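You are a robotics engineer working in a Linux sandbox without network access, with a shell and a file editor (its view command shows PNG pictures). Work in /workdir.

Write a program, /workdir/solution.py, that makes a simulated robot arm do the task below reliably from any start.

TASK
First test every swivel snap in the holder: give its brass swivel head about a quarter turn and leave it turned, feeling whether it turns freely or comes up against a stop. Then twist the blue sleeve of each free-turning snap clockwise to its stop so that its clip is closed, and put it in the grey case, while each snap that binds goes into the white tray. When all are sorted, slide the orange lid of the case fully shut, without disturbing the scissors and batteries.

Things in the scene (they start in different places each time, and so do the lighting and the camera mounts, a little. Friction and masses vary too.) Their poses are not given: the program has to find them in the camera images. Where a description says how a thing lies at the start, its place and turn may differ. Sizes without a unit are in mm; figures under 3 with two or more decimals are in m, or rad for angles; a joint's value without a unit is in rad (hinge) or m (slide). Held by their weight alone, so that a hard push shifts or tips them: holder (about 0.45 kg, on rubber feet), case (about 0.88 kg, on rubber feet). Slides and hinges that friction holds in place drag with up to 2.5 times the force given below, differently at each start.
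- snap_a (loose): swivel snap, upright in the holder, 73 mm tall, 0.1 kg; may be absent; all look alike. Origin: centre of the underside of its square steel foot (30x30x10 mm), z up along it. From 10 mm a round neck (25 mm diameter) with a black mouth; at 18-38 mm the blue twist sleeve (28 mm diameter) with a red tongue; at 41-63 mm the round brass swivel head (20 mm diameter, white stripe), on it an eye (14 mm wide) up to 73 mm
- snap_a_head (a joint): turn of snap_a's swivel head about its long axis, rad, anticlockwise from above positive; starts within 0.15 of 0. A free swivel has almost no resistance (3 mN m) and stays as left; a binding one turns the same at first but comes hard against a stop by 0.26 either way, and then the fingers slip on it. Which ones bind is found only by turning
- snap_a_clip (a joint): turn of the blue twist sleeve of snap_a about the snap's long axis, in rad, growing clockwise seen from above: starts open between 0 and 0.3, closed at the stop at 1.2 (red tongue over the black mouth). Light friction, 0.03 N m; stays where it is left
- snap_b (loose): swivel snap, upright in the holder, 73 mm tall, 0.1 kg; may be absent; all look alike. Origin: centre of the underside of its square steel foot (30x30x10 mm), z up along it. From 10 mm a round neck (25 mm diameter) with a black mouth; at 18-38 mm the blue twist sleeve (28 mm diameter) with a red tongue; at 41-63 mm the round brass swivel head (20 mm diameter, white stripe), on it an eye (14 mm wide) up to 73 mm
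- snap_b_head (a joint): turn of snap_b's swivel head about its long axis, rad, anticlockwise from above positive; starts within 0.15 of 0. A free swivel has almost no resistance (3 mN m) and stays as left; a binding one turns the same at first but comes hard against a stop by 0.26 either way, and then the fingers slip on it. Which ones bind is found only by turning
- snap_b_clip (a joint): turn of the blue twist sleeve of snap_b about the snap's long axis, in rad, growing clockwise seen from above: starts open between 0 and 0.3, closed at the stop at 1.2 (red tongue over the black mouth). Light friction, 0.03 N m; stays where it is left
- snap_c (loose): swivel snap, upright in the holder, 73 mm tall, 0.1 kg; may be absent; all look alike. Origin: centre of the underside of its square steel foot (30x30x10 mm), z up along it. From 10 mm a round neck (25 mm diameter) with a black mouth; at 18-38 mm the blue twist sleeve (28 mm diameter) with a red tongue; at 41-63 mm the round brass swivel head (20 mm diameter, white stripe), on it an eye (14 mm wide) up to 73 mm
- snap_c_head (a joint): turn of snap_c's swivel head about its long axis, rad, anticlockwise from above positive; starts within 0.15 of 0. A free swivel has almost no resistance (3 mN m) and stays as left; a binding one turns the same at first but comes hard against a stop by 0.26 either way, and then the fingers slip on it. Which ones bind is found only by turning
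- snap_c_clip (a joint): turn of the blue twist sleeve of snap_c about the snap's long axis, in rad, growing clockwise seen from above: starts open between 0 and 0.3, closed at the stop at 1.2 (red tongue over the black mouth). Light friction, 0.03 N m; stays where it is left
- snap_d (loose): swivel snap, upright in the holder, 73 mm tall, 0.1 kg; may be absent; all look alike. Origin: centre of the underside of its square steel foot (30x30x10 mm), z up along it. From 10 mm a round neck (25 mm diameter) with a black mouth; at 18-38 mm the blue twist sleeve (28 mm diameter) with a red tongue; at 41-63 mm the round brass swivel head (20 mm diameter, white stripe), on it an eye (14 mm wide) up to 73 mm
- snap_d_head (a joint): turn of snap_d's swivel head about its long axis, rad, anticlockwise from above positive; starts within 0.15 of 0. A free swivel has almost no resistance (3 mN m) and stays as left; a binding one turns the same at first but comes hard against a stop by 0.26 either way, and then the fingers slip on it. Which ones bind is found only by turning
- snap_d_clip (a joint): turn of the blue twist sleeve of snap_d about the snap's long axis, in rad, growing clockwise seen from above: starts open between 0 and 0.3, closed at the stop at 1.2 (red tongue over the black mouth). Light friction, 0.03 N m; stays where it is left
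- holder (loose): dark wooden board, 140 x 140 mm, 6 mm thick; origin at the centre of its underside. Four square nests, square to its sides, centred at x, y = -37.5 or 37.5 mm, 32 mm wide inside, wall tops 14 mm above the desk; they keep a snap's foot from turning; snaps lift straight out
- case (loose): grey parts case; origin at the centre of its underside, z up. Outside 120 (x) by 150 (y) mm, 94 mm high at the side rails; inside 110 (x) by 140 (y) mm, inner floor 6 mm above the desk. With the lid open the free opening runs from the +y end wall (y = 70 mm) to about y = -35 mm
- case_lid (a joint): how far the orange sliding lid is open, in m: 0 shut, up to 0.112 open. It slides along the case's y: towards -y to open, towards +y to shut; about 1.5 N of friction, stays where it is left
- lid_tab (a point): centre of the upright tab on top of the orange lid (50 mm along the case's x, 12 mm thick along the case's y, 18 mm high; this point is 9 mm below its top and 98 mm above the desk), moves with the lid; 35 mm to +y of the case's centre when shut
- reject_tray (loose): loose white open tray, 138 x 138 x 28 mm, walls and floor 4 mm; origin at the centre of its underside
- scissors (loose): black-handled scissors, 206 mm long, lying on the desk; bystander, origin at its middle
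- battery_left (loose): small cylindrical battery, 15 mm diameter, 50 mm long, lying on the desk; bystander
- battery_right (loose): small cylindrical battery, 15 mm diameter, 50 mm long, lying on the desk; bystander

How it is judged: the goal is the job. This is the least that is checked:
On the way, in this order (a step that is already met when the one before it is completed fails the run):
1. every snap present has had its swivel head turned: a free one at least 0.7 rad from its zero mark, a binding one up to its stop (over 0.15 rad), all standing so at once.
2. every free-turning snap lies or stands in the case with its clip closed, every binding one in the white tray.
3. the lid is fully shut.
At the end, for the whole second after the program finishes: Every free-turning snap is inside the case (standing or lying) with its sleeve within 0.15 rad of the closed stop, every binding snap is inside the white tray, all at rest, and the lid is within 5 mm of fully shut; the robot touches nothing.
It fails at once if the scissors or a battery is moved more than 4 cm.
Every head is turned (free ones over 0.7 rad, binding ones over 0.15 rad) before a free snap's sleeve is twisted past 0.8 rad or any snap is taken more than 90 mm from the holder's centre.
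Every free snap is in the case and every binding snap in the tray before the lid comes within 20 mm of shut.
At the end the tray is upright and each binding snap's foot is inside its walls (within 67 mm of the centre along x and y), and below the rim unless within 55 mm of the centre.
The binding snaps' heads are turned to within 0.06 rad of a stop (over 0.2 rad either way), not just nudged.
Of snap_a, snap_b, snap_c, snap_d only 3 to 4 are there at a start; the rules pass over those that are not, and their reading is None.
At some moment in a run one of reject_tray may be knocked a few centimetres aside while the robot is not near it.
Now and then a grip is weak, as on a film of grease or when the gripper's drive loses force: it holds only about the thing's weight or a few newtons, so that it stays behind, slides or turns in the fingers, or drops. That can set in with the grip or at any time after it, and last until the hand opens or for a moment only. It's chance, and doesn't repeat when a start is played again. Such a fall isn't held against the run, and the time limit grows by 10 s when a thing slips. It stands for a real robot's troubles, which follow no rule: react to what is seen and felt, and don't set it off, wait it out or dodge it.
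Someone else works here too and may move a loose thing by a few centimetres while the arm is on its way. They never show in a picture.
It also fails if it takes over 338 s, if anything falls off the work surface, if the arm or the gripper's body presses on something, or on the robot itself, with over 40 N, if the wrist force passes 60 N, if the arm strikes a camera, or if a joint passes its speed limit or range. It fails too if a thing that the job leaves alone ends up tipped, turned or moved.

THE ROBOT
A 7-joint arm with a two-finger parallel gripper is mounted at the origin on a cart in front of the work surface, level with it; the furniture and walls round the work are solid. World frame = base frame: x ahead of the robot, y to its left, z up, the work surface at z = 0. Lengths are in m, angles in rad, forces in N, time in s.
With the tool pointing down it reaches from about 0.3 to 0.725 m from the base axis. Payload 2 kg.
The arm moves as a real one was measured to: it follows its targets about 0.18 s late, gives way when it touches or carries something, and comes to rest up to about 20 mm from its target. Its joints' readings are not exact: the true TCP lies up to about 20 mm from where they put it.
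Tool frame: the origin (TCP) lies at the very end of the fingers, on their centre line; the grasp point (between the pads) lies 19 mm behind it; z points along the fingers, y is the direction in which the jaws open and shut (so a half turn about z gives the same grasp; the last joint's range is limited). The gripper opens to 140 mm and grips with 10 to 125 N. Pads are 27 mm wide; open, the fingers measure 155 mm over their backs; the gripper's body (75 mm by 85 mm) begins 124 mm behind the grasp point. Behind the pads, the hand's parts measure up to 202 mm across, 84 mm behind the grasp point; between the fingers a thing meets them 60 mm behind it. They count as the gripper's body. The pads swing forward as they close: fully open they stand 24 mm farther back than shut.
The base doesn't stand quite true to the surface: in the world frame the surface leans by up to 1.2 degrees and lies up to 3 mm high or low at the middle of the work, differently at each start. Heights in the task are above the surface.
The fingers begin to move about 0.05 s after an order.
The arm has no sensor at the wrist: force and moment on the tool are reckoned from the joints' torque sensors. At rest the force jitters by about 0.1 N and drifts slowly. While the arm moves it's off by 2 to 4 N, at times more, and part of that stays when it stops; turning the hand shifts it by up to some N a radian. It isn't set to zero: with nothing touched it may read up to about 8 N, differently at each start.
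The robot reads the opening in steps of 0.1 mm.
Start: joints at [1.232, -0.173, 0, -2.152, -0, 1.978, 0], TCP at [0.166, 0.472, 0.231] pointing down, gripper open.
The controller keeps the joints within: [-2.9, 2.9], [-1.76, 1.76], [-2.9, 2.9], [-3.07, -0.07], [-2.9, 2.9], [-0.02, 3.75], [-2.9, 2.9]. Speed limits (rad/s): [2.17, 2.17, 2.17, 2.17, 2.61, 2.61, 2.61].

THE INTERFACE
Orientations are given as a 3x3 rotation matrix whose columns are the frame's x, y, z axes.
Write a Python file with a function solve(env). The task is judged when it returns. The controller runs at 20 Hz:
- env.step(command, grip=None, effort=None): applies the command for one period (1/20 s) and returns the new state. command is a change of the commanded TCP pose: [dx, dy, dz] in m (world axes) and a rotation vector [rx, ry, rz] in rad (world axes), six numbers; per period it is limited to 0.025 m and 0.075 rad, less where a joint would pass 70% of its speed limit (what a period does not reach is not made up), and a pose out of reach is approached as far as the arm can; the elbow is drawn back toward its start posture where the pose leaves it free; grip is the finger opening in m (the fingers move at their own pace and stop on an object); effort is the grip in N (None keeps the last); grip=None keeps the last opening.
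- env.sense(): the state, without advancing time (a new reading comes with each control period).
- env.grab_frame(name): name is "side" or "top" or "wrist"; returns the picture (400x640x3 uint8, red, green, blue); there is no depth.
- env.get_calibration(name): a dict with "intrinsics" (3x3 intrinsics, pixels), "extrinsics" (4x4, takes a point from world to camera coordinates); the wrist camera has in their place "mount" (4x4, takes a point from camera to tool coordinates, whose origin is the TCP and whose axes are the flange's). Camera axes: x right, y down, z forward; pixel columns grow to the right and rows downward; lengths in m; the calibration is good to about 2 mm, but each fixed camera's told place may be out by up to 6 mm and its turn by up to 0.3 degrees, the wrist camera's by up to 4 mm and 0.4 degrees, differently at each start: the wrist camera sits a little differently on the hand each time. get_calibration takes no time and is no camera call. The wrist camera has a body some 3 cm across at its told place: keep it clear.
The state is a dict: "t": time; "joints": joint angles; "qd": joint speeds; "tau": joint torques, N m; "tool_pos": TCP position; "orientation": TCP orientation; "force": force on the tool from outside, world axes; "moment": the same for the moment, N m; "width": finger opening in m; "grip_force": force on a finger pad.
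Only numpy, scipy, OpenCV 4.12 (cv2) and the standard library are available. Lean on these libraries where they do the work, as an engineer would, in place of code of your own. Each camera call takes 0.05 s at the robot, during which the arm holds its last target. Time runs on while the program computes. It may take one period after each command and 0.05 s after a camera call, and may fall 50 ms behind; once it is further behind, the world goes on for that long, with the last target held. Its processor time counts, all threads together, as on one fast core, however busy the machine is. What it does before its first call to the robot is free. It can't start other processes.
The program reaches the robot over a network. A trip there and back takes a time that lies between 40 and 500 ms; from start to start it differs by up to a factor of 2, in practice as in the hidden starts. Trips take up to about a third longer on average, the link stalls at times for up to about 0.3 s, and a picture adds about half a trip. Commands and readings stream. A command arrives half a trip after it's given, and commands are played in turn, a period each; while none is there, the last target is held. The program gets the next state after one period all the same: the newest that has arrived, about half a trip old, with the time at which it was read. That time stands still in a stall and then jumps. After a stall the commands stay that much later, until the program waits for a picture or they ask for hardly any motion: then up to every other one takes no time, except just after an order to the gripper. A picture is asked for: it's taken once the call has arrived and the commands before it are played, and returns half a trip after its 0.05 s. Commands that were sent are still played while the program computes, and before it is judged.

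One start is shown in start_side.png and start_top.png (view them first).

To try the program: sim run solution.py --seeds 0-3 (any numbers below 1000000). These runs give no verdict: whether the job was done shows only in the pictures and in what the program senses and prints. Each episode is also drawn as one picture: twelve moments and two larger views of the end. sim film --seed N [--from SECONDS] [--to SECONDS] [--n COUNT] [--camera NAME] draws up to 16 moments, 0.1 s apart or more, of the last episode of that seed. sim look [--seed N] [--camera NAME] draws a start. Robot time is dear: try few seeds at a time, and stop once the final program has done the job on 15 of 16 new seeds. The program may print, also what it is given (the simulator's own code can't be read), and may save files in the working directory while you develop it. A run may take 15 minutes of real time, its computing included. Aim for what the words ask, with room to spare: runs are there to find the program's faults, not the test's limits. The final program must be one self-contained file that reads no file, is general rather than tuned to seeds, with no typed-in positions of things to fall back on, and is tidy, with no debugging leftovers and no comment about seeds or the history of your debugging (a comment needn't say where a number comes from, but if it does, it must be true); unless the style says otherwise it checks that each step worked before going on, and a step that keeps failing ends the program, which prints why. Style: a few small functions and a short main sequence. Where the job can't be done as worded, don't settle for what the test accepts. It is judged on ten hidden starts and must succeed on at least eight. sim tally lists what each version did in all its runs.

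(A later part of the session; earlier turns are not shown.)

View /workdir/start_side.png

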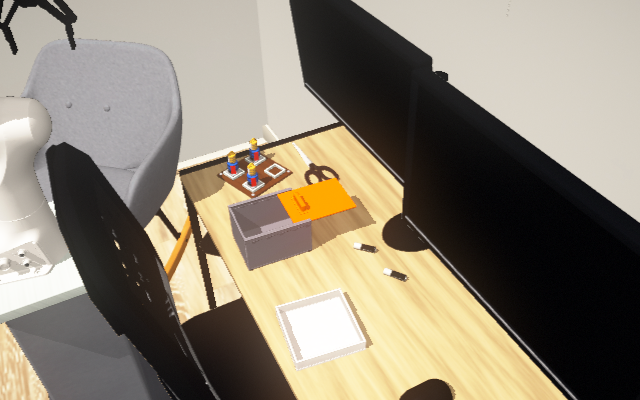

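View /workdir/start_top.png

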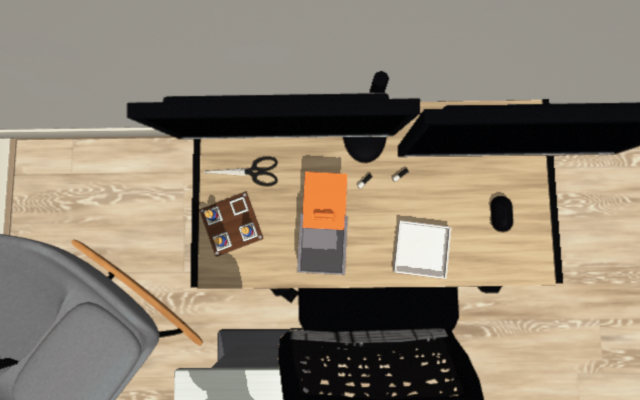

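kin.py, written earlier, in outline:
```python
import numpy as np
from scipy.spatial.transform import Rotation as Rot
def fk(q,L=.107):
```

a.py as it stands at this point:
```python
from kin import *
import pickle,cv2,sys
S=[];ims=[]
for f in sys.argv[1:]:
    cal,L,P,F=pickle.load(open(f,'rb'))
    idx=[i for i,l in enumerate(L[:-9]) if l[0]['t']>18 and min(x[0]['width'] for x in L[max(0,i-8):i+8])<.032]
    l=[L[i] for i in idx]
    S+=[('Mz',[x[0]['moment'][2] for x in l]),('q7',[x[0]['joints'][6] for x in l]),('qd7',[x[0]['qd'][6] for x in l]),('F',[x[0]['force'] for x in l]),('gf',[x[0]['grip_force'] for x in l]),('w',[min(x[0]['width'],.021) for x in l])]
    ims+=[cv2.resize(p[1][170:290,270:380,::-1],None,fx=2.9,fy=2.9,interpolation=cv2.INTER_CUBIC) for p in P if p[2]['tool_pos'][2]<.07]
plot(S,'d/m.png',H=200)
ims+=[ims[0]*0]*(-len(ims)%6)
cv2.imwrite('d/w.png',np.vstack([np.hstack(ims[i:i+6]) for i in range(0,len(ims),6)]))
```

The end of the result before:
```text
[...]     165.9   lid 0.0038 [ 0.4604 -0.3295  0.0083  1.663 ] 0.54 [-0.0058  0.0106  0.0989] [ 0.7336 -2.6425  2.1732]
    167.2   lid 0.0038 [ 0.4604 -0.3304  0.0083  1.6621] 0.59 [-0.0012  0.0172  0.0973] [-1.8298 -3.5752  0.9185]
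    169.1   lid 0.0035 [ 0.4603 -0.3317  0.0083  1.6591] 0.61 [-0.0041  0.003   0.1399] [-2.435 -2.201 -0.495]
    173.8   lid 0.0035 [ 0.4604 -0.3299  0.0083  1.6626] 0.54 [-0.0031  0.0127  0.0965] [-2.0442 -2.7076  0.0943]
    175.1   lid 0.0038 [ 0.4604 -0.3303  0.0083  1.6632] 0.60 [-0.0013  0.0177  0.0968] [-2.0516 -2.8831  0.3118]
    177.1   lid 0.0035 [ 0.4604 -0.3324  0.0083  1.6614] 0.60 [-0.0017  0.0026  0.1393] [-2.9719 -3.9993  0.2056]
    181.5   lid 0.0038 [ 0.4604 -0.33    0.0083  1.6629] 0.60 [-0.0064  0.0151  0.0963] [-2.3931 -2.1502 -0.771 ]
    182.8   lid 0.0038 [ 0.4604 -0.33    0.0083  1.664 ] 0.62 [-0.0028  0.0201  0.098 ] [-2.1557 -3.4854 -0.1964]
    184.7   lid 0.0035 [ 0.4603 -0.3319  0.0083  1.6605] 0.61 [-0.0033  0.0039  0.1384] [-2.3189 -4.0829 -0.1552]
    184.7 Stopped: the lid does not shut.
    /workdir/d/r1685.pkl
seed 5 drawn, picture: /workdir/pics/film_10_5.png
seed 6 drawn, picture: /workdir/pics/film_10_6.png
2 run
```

```bash
cd /workdir; cat > show.py <<'E'
# show.py run.pkl t0 t1 : pictures with fits
import sys,pickle
exec(open('w.py').read())
np.set_printoptions(precision=4,suppress=True,linewidth=150)
def load(f):
    cal,L,P,F=pickle.load(open(f,'rb'));c=cal['wrist'];c['mount']=calibrated_mount(P[0][1],c['intrinsics'],c['mount'],.14);return cal,L,P,F
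def wv(cal,p):
    s=p[2];T=np.eye(4);T[:3,:3]=s['orientation'];T[:3,3]=s['tool_pos'];c=cal['wrist']
    if p[0]!='wrist': return View(p[1],cal[p[0]]['intrinsics'],np.linalg.inv(cal[p[0]]['extrinsics']))
    return View(p[1],c['intrinsics'],T@c['mount'],finger_mask(c['intrinsics'],c['mount'],s['width'],(400,640)))
if __name__=='__main__':
    ims=[];a=sys.argv[1:]
    for f,t0,t1 in zip(a[::3],a[1::3],a[2::3]):
        cal,L,P,F=load('d/r%s.pkl'%f)
        for k,p in enumerate(P):
            if not float(t0)<=p[2]['t']<=float(t1): continue
            v=wv(cal,p);im=p[1][...,::-1].copy();tx='%.1f'%p[2]['t']
            for j,nm,g,(po,sc) in F:
                if j!=k: continue
                tx+=' %s %.2f'%(nm[:4],sc)
                for ch,sg,pt,n in globals()[nm](to_local(po,v.eye)):
                    for u in v.project(to_world(po,pt)):
                        if 0<=u[0]<639 and 0<=u[1]<399: im[int(u[1]+.5),int(u[0]+.5)]=(0,255,0)
            cv2.putText(im,tx,(5,15),0,.5,(255,0,255));ims.append(im)
    ims=ims[:15];ims+=[ims[0]*0]*(-len(ims)%3)
    cv2.imwrite('d/m.png',np.vstack([np.hstack(ims[i:i+3]) for i in range(0,len(ims),3)]))
E
python3 show.py 1684 141 175 1685 144 162
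cat > pl.py <<'E'
from kin import *
import pickle,sys
cal,L,P,F=pickle.load(open('d/r%s.pkl'%sys.argv[1],'rb'))
p0=L[0][0]['tool_pos'];L=[l for l in L if float(sys.argv[2])<l[0]['t']<float(sys.argv[3])]
X=np.array([l[0]['tool_pos'] for l in L]);C=np.array([l[1][:3] for l in L])+p0;t=[l[0]['t'] for l in L];M=np.array([l[0]['joints'] for l in L])
plot([('xyz'[i],np.c_[X[:,i],C[:,i]]) for i in range(3)]+[('qd',np.clip([l[0]['qd'] for l in L],-.04,.04)),('F',[l[0]['force'] for l in L]),('w',[l[0]['width'] for l in L])],'d/w.png',x=t,H=260)
E
python3 pl.py 1684 116.5 138
```

View /workdir/d/m.png

View /workdir/d/w.png

View /workdir/pics/film_10_6.png

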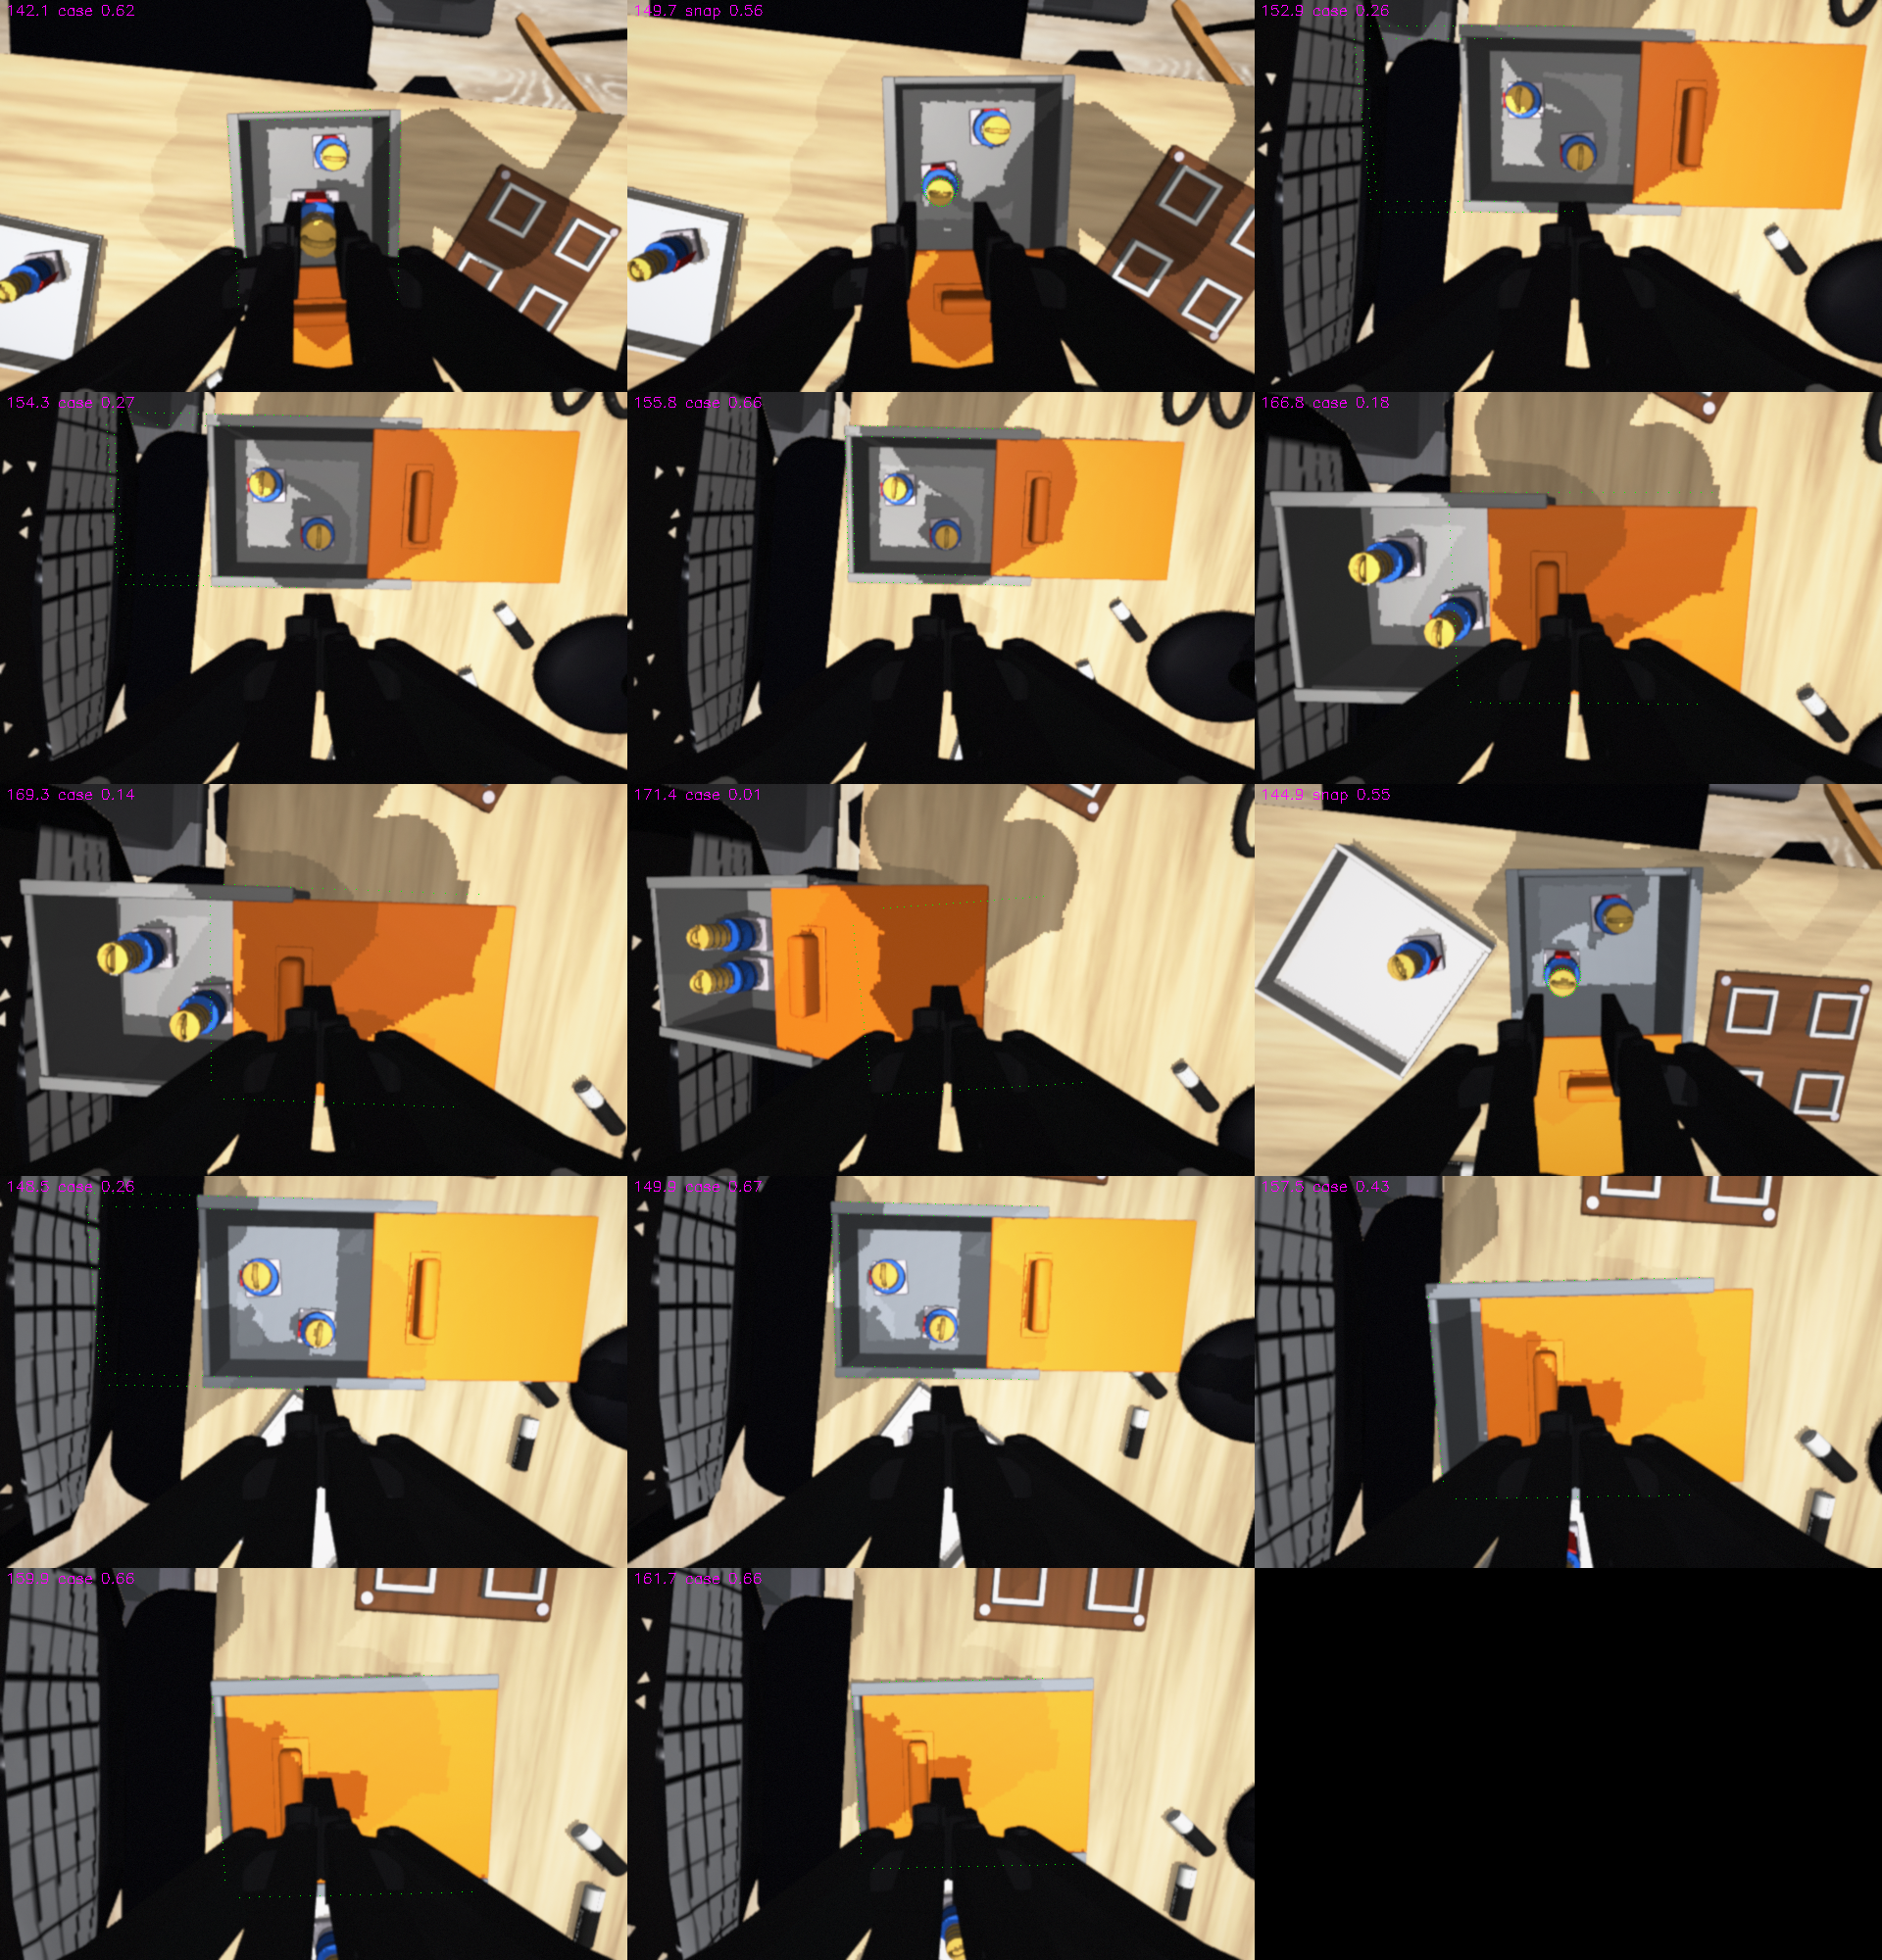

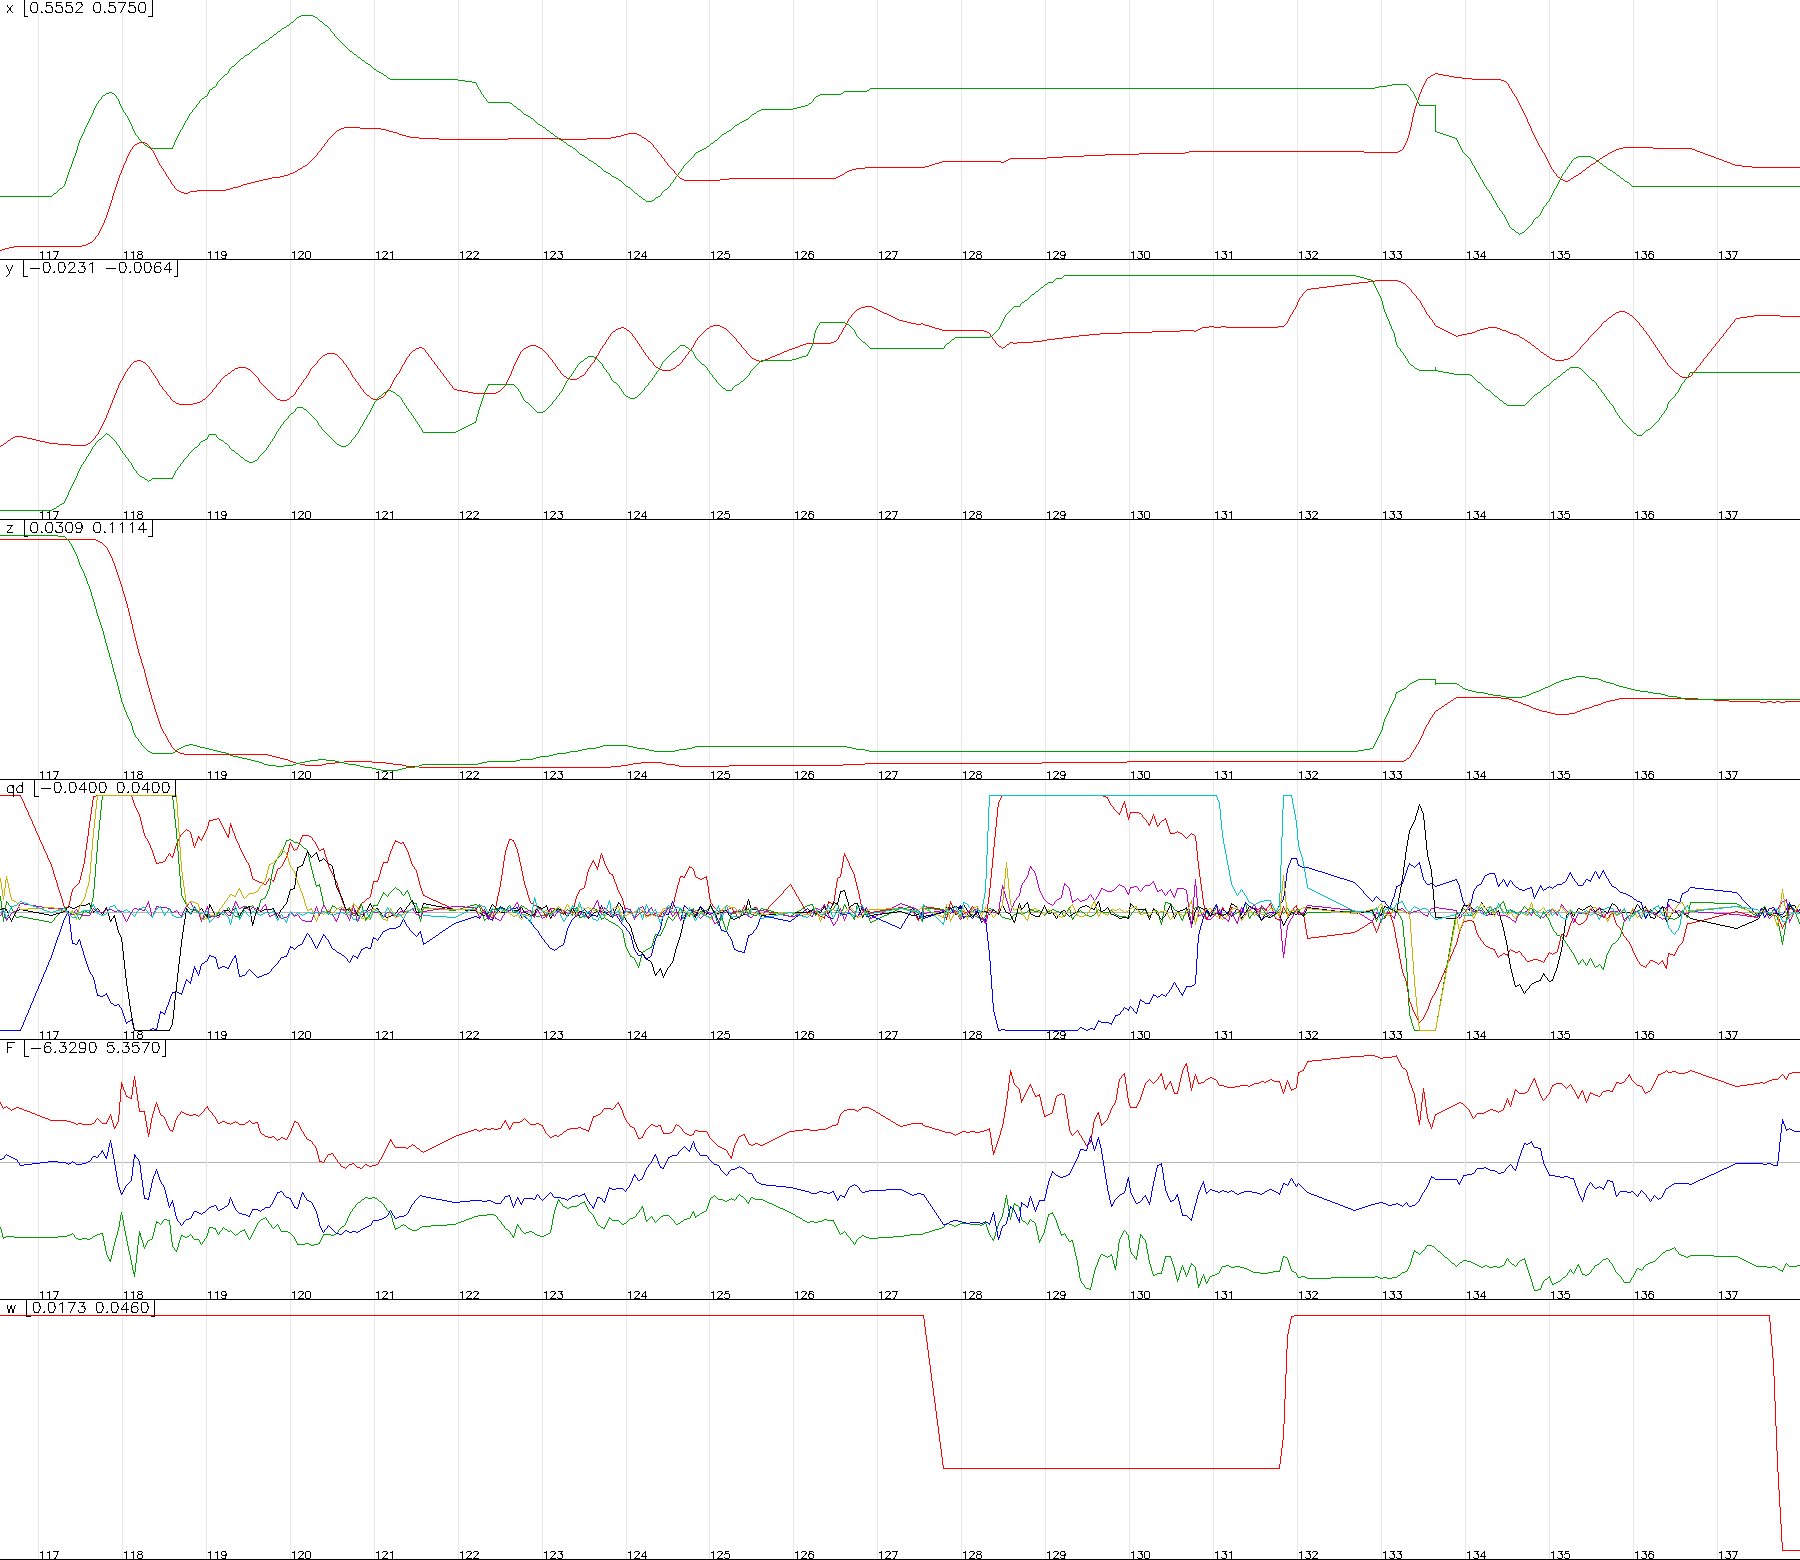

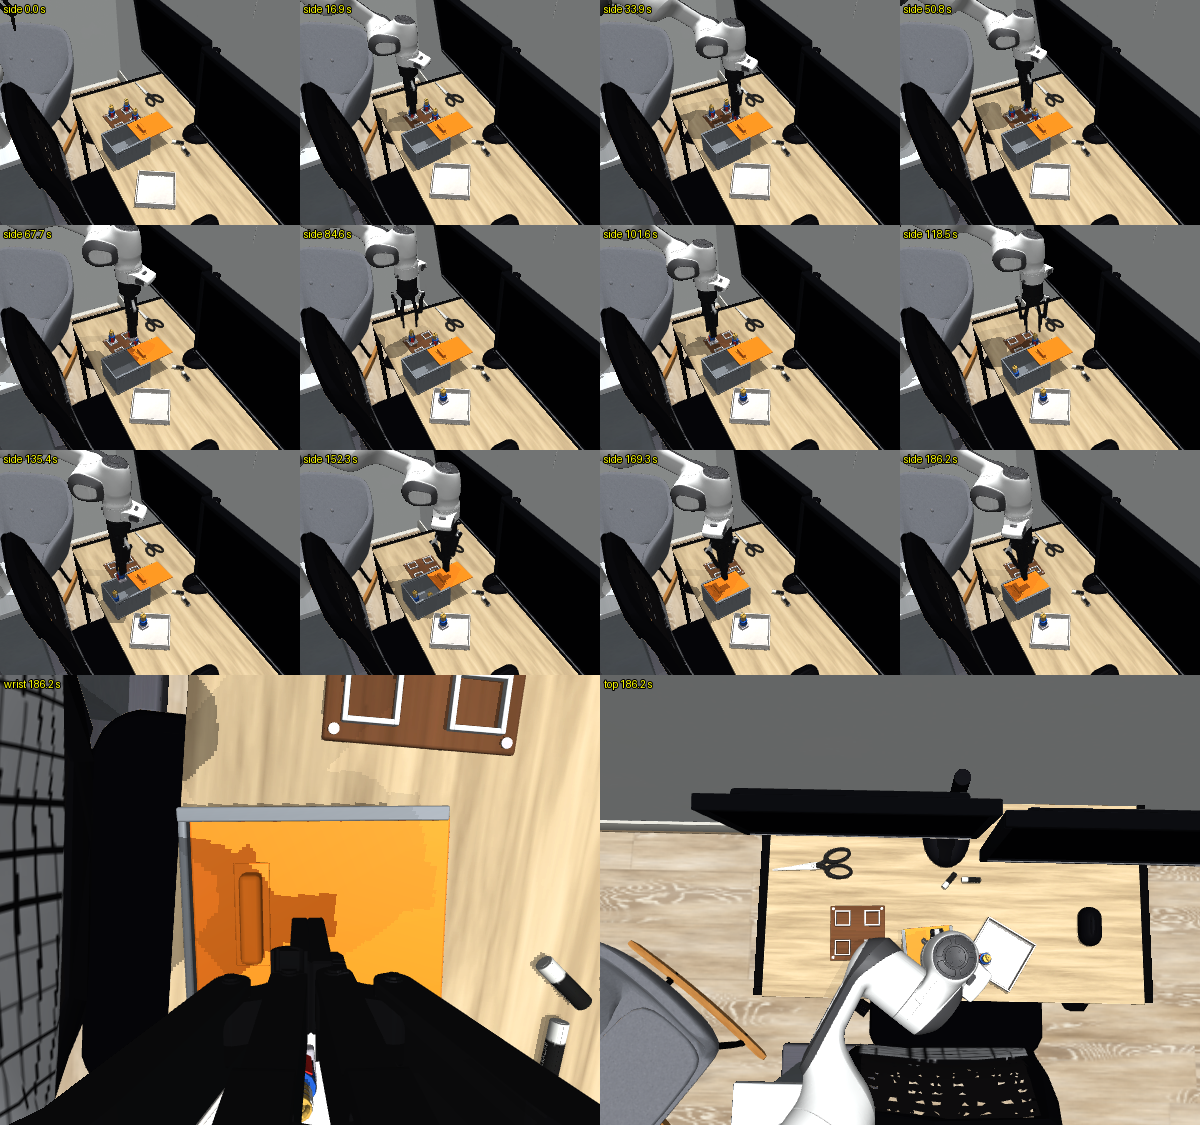

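```bash
cd /workdir; cat > a.py <<'E'
from show import *
cal,L,P,F=load('d/r1685.pkl')
for j,nm,g,(po,sc) in F:
    s=P[j][2]
    if (84<s['t']<102 or 117<s['t']<132) and nm=='snap_edges': print('%.1f'%s['t'],s['tool_pos']*1e3,po[:3]*1e3,s['joints'],s['qd'][[0,2]])
cal,L,P,F=load('d/r1684.pkl')
for l in L:
    if 161<l[0]['t']<167 and round(l[0]['t']*20)%4==0: print('%.1f'%l[0]['t'],l[0]['tool_pos'],l[0]['force'])
E
python3 a.py; python3 pl.py 1685 84 98
```

View /workdir/d/w.png

```text
84.7 [ 486.4066 -119.9622  110.1882] [ 490.9268 -116.8309   10.1541] [-0.3749 -0.0246  0.1305 -2.3068  0.0096  2.264  -1.4876] [ 0.0209 -0.0199]
88.3 [ 490.3327 -118.4528   36.0306] [ 489.8498 -115.8604   10.1541] [-0.2897  0.1155  0.0469 -2.3543  0.0096  2.454  -1.4876] [ 0.002  -0.0055]
89.5 [ 490.4387 -117.9409   36.0065] [ 489.9379 -115.6338   10.1541] [-0.2803  0.1155  0.039  -2.3543  0.0096  2.454  -1.4876] [ 0.0003 -0.0084]
90.7 [ 490.6186 -117.1396   35.9934] [ 490.0227 -115.0642   10.1541] [-0.2729  0.1155  0.0335 -2.3543  0.0096  2.454  -1.4876] [ 0.0027 -0.0041]
91.9 [ 490.6461 -116.9975   35.9806] [ 489.9515 -115.561    10.1541] [-0.2672  0.1155  0.0284 -2.3543  0.0096  2.454  -1.4876] [-0.0011 -0.0061]
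97.4 [ 491.7707 -113.4114   36.6672] [ 492.1011 -112.7727   10.1541] [-0.1942  0.1119 -0.0334 -2.3582  0.0096  2.4584 -0.1228] [ 0.0001 -0.0007]
101.2 [ 491.8928 -111.6609   57.657 ] [ 492.4562 -113.1838   10.1541] [-0.2054  0.0573 -0.0203 -2.3687  0.0096  2.431  -0.2775] [-0.0009 -0.0018]
118.5 [ 559.6947 -191.5147  107.8643] [ 571.5581 -185.2028    6.5964] [-0.3939  0.2286  0.0633 -1.9793 -0.0075  2.1901 -1.5227] [ 0.012 -0.009]
121.2 [ 570.2405 -187.1547   32.5666] [ 570.6566 -182.6274    6.5964] [-0.3523  0.3638  0.0337 -1.9949 -0.0075  2.3395 -1.5227] [ 0.001  -0.0072]
122.5 [ 570.5861 -185.9892   32.5082] [ 570.5252 -183.0234    6.5964] [-0.3429  0.3638  0.0271 -1.995  -0.0074  2.3395 -1.5227] [ 0.0013 -0.0076]
124.3 [ 571.5557 -182.9697   32.4899] [ 571.1531 -181.1502    6.5964] [-0.3334  0.3638  0.0234 -1.9949 -0.0074  2.3395 -1.5228] [0.0068 0.0005]
128.8 [ 572.6819 -180.6011   32.9103] [ 570.8211 -184.1827    6.5964] [-0.2284  0.3611 -0.0773 -2.0005  0.0283  2.3463 -0.4235] [-0.0119  0.0114]
131.0 [ 571.0541 -184.5176   53.2776] [ 571.21   -185.4027    6.5964] [-0.2586  0.3141 -0.0576 -2.0153  0.0284  2.3305 -0.3612] [-0.0082  0.0064]
161.0 [ 0.5622 -0.2429  0.1111] [ 3.7253 -8.1773  1.9204]
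161.2 [ 0.5636 -0.2439  0.1008] [ 1.9314 -7.1322  1.5821]
161.6 [ 0.5648 -0.2423  0.0967] [ 3.6251 -7.591  -0.7808]
161.6 [ 0.5649 -0.242   0.0968] [ 3.7272 -7.4798 -0.9341]
161.8 [ 0.5655 -0.2416  0.0978] [ 3.3982 -7.7047 -1.831 ]
162.0 [ 0.566  -0.2426  0.1   ] [ 3.0417 -7.4856 -2.1217]
162.0 [ 0.566  -0.243   0.1004] [ 3.0041 -6.9926 -2.3679]
162.2 [ 0.5659 -0.2441  0.1012] [ 3.0706 -6.9479 -1.7493]
162.2 [ 0.5658 -0.2442  0.1012] [ 2.8547 -6.9259 -1.7889]
162.4 [ 0.5658 -0.2442  0.1012] [ 2.9786 -6.7872 -1.904 ]
162.6 [ 0.566  -0.2431  0.101 ] [ 2.3178 -7.5665 -1.4477]
162.8 [ 0.5649 -0.2414  0.0996] [ 2.7242 -7.0046 -0.3943]
163.0 [ 0.5637 -0.2407  0.0984] [ 4.5212 -7.3228 -0.4131]
163.0 [ 0.5636 -0.2409  0.0983] [ 4.2867 -7.2671 -0.4424]
163.2 [ 0.5634 -0.2417  0.0986] [ 4.0041 -7.5234 -0.8108]
163.2 [ 0.5634 -0.2418  0.0987] [ 4.0879 -7.4025 -0.7115]
163.4 [ 0.5634 -0.2424  0.0995] [ 3.8528 -6.9867 -1.5125]
163.4 [ 0.5635 -0.2425  0.0997] [ 4.0224 -6.9611 -1.5029]
163.6 [ 0.5638 -0.2425  0.1004] [ 4.1749 -7.1135 -1.4479]
163.6 [ 0.5638 -0.2424  0.1004] [ 4.0393 -7.0455 -1.5053]
163.8 [ 0.5642 -0.2416  0.1005] [ 4.1317 -7.1602 -2.0028]
164.0 [ 0.5644 -0.241   0.1005] [ 4.8005 -7.0177 -1.6656]
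164.2 [ 0.5633 -0.2418  0.1   ] [ 4.4584 -6.5915 -1.4088]
164.4 [ 0.5567 -0.2426  0.099 ] [ 4.2006 -6.0321 -1.8121]
164.8 [ 0.5451 -0.2437  0.0993] [ 8.3069 -6.695  -3.8826]
164.8 [ 0.5426 -0.2438  0.0993] [ 7.4928 -6.5012 -3.6653]
165.0 [ 0.5314 -0.2449  0.0993] [ 7.5194 -6.4848 -3.9764]
165.0 [ 0.5283 -0.2453  0.0993] [ 6.8212 -6.8138 -4.2975]
165.2 [ 0.5139 -0.2468  0.0998] [ 6.1621 -6.738  -3.6198]
165.6 [ 0.4859 -0.2487  0.1019] [ 5.3433 -6.644  -3.3948]
165.6 [ 0.4833 -0.2488  0.1019] [ 4.8906 -7.0141 -3.0002]
165.8 [ 0.4753 -0.2492  0.1019] [ 5.0183 -6.8618 -2.4041]
165.8 [ 0.473  -0.2494  0.1019] [ 4.7625 -6.7523 -1.9496]
166.0 [ 0.4672 -0.2499  0.1021] [ 6.1343 -5.9685 -0.954 ]
166.2 [ 0.4621 -0.2503  0.1027] [ 6.0493 -6.7371 -0.1635]
166.2 [ 0.4615 -0.2503  0.1028] [ 5.2942 -6.5916  0.1557]
166.4 [ 0.4604 -0.2503  0.1029] [ 5.2645 -6.5763  0.5036]
166.4 [ 0.4603 -0.2503  0.103 ] [ 5.2032 -6.5403  0.3013]
```

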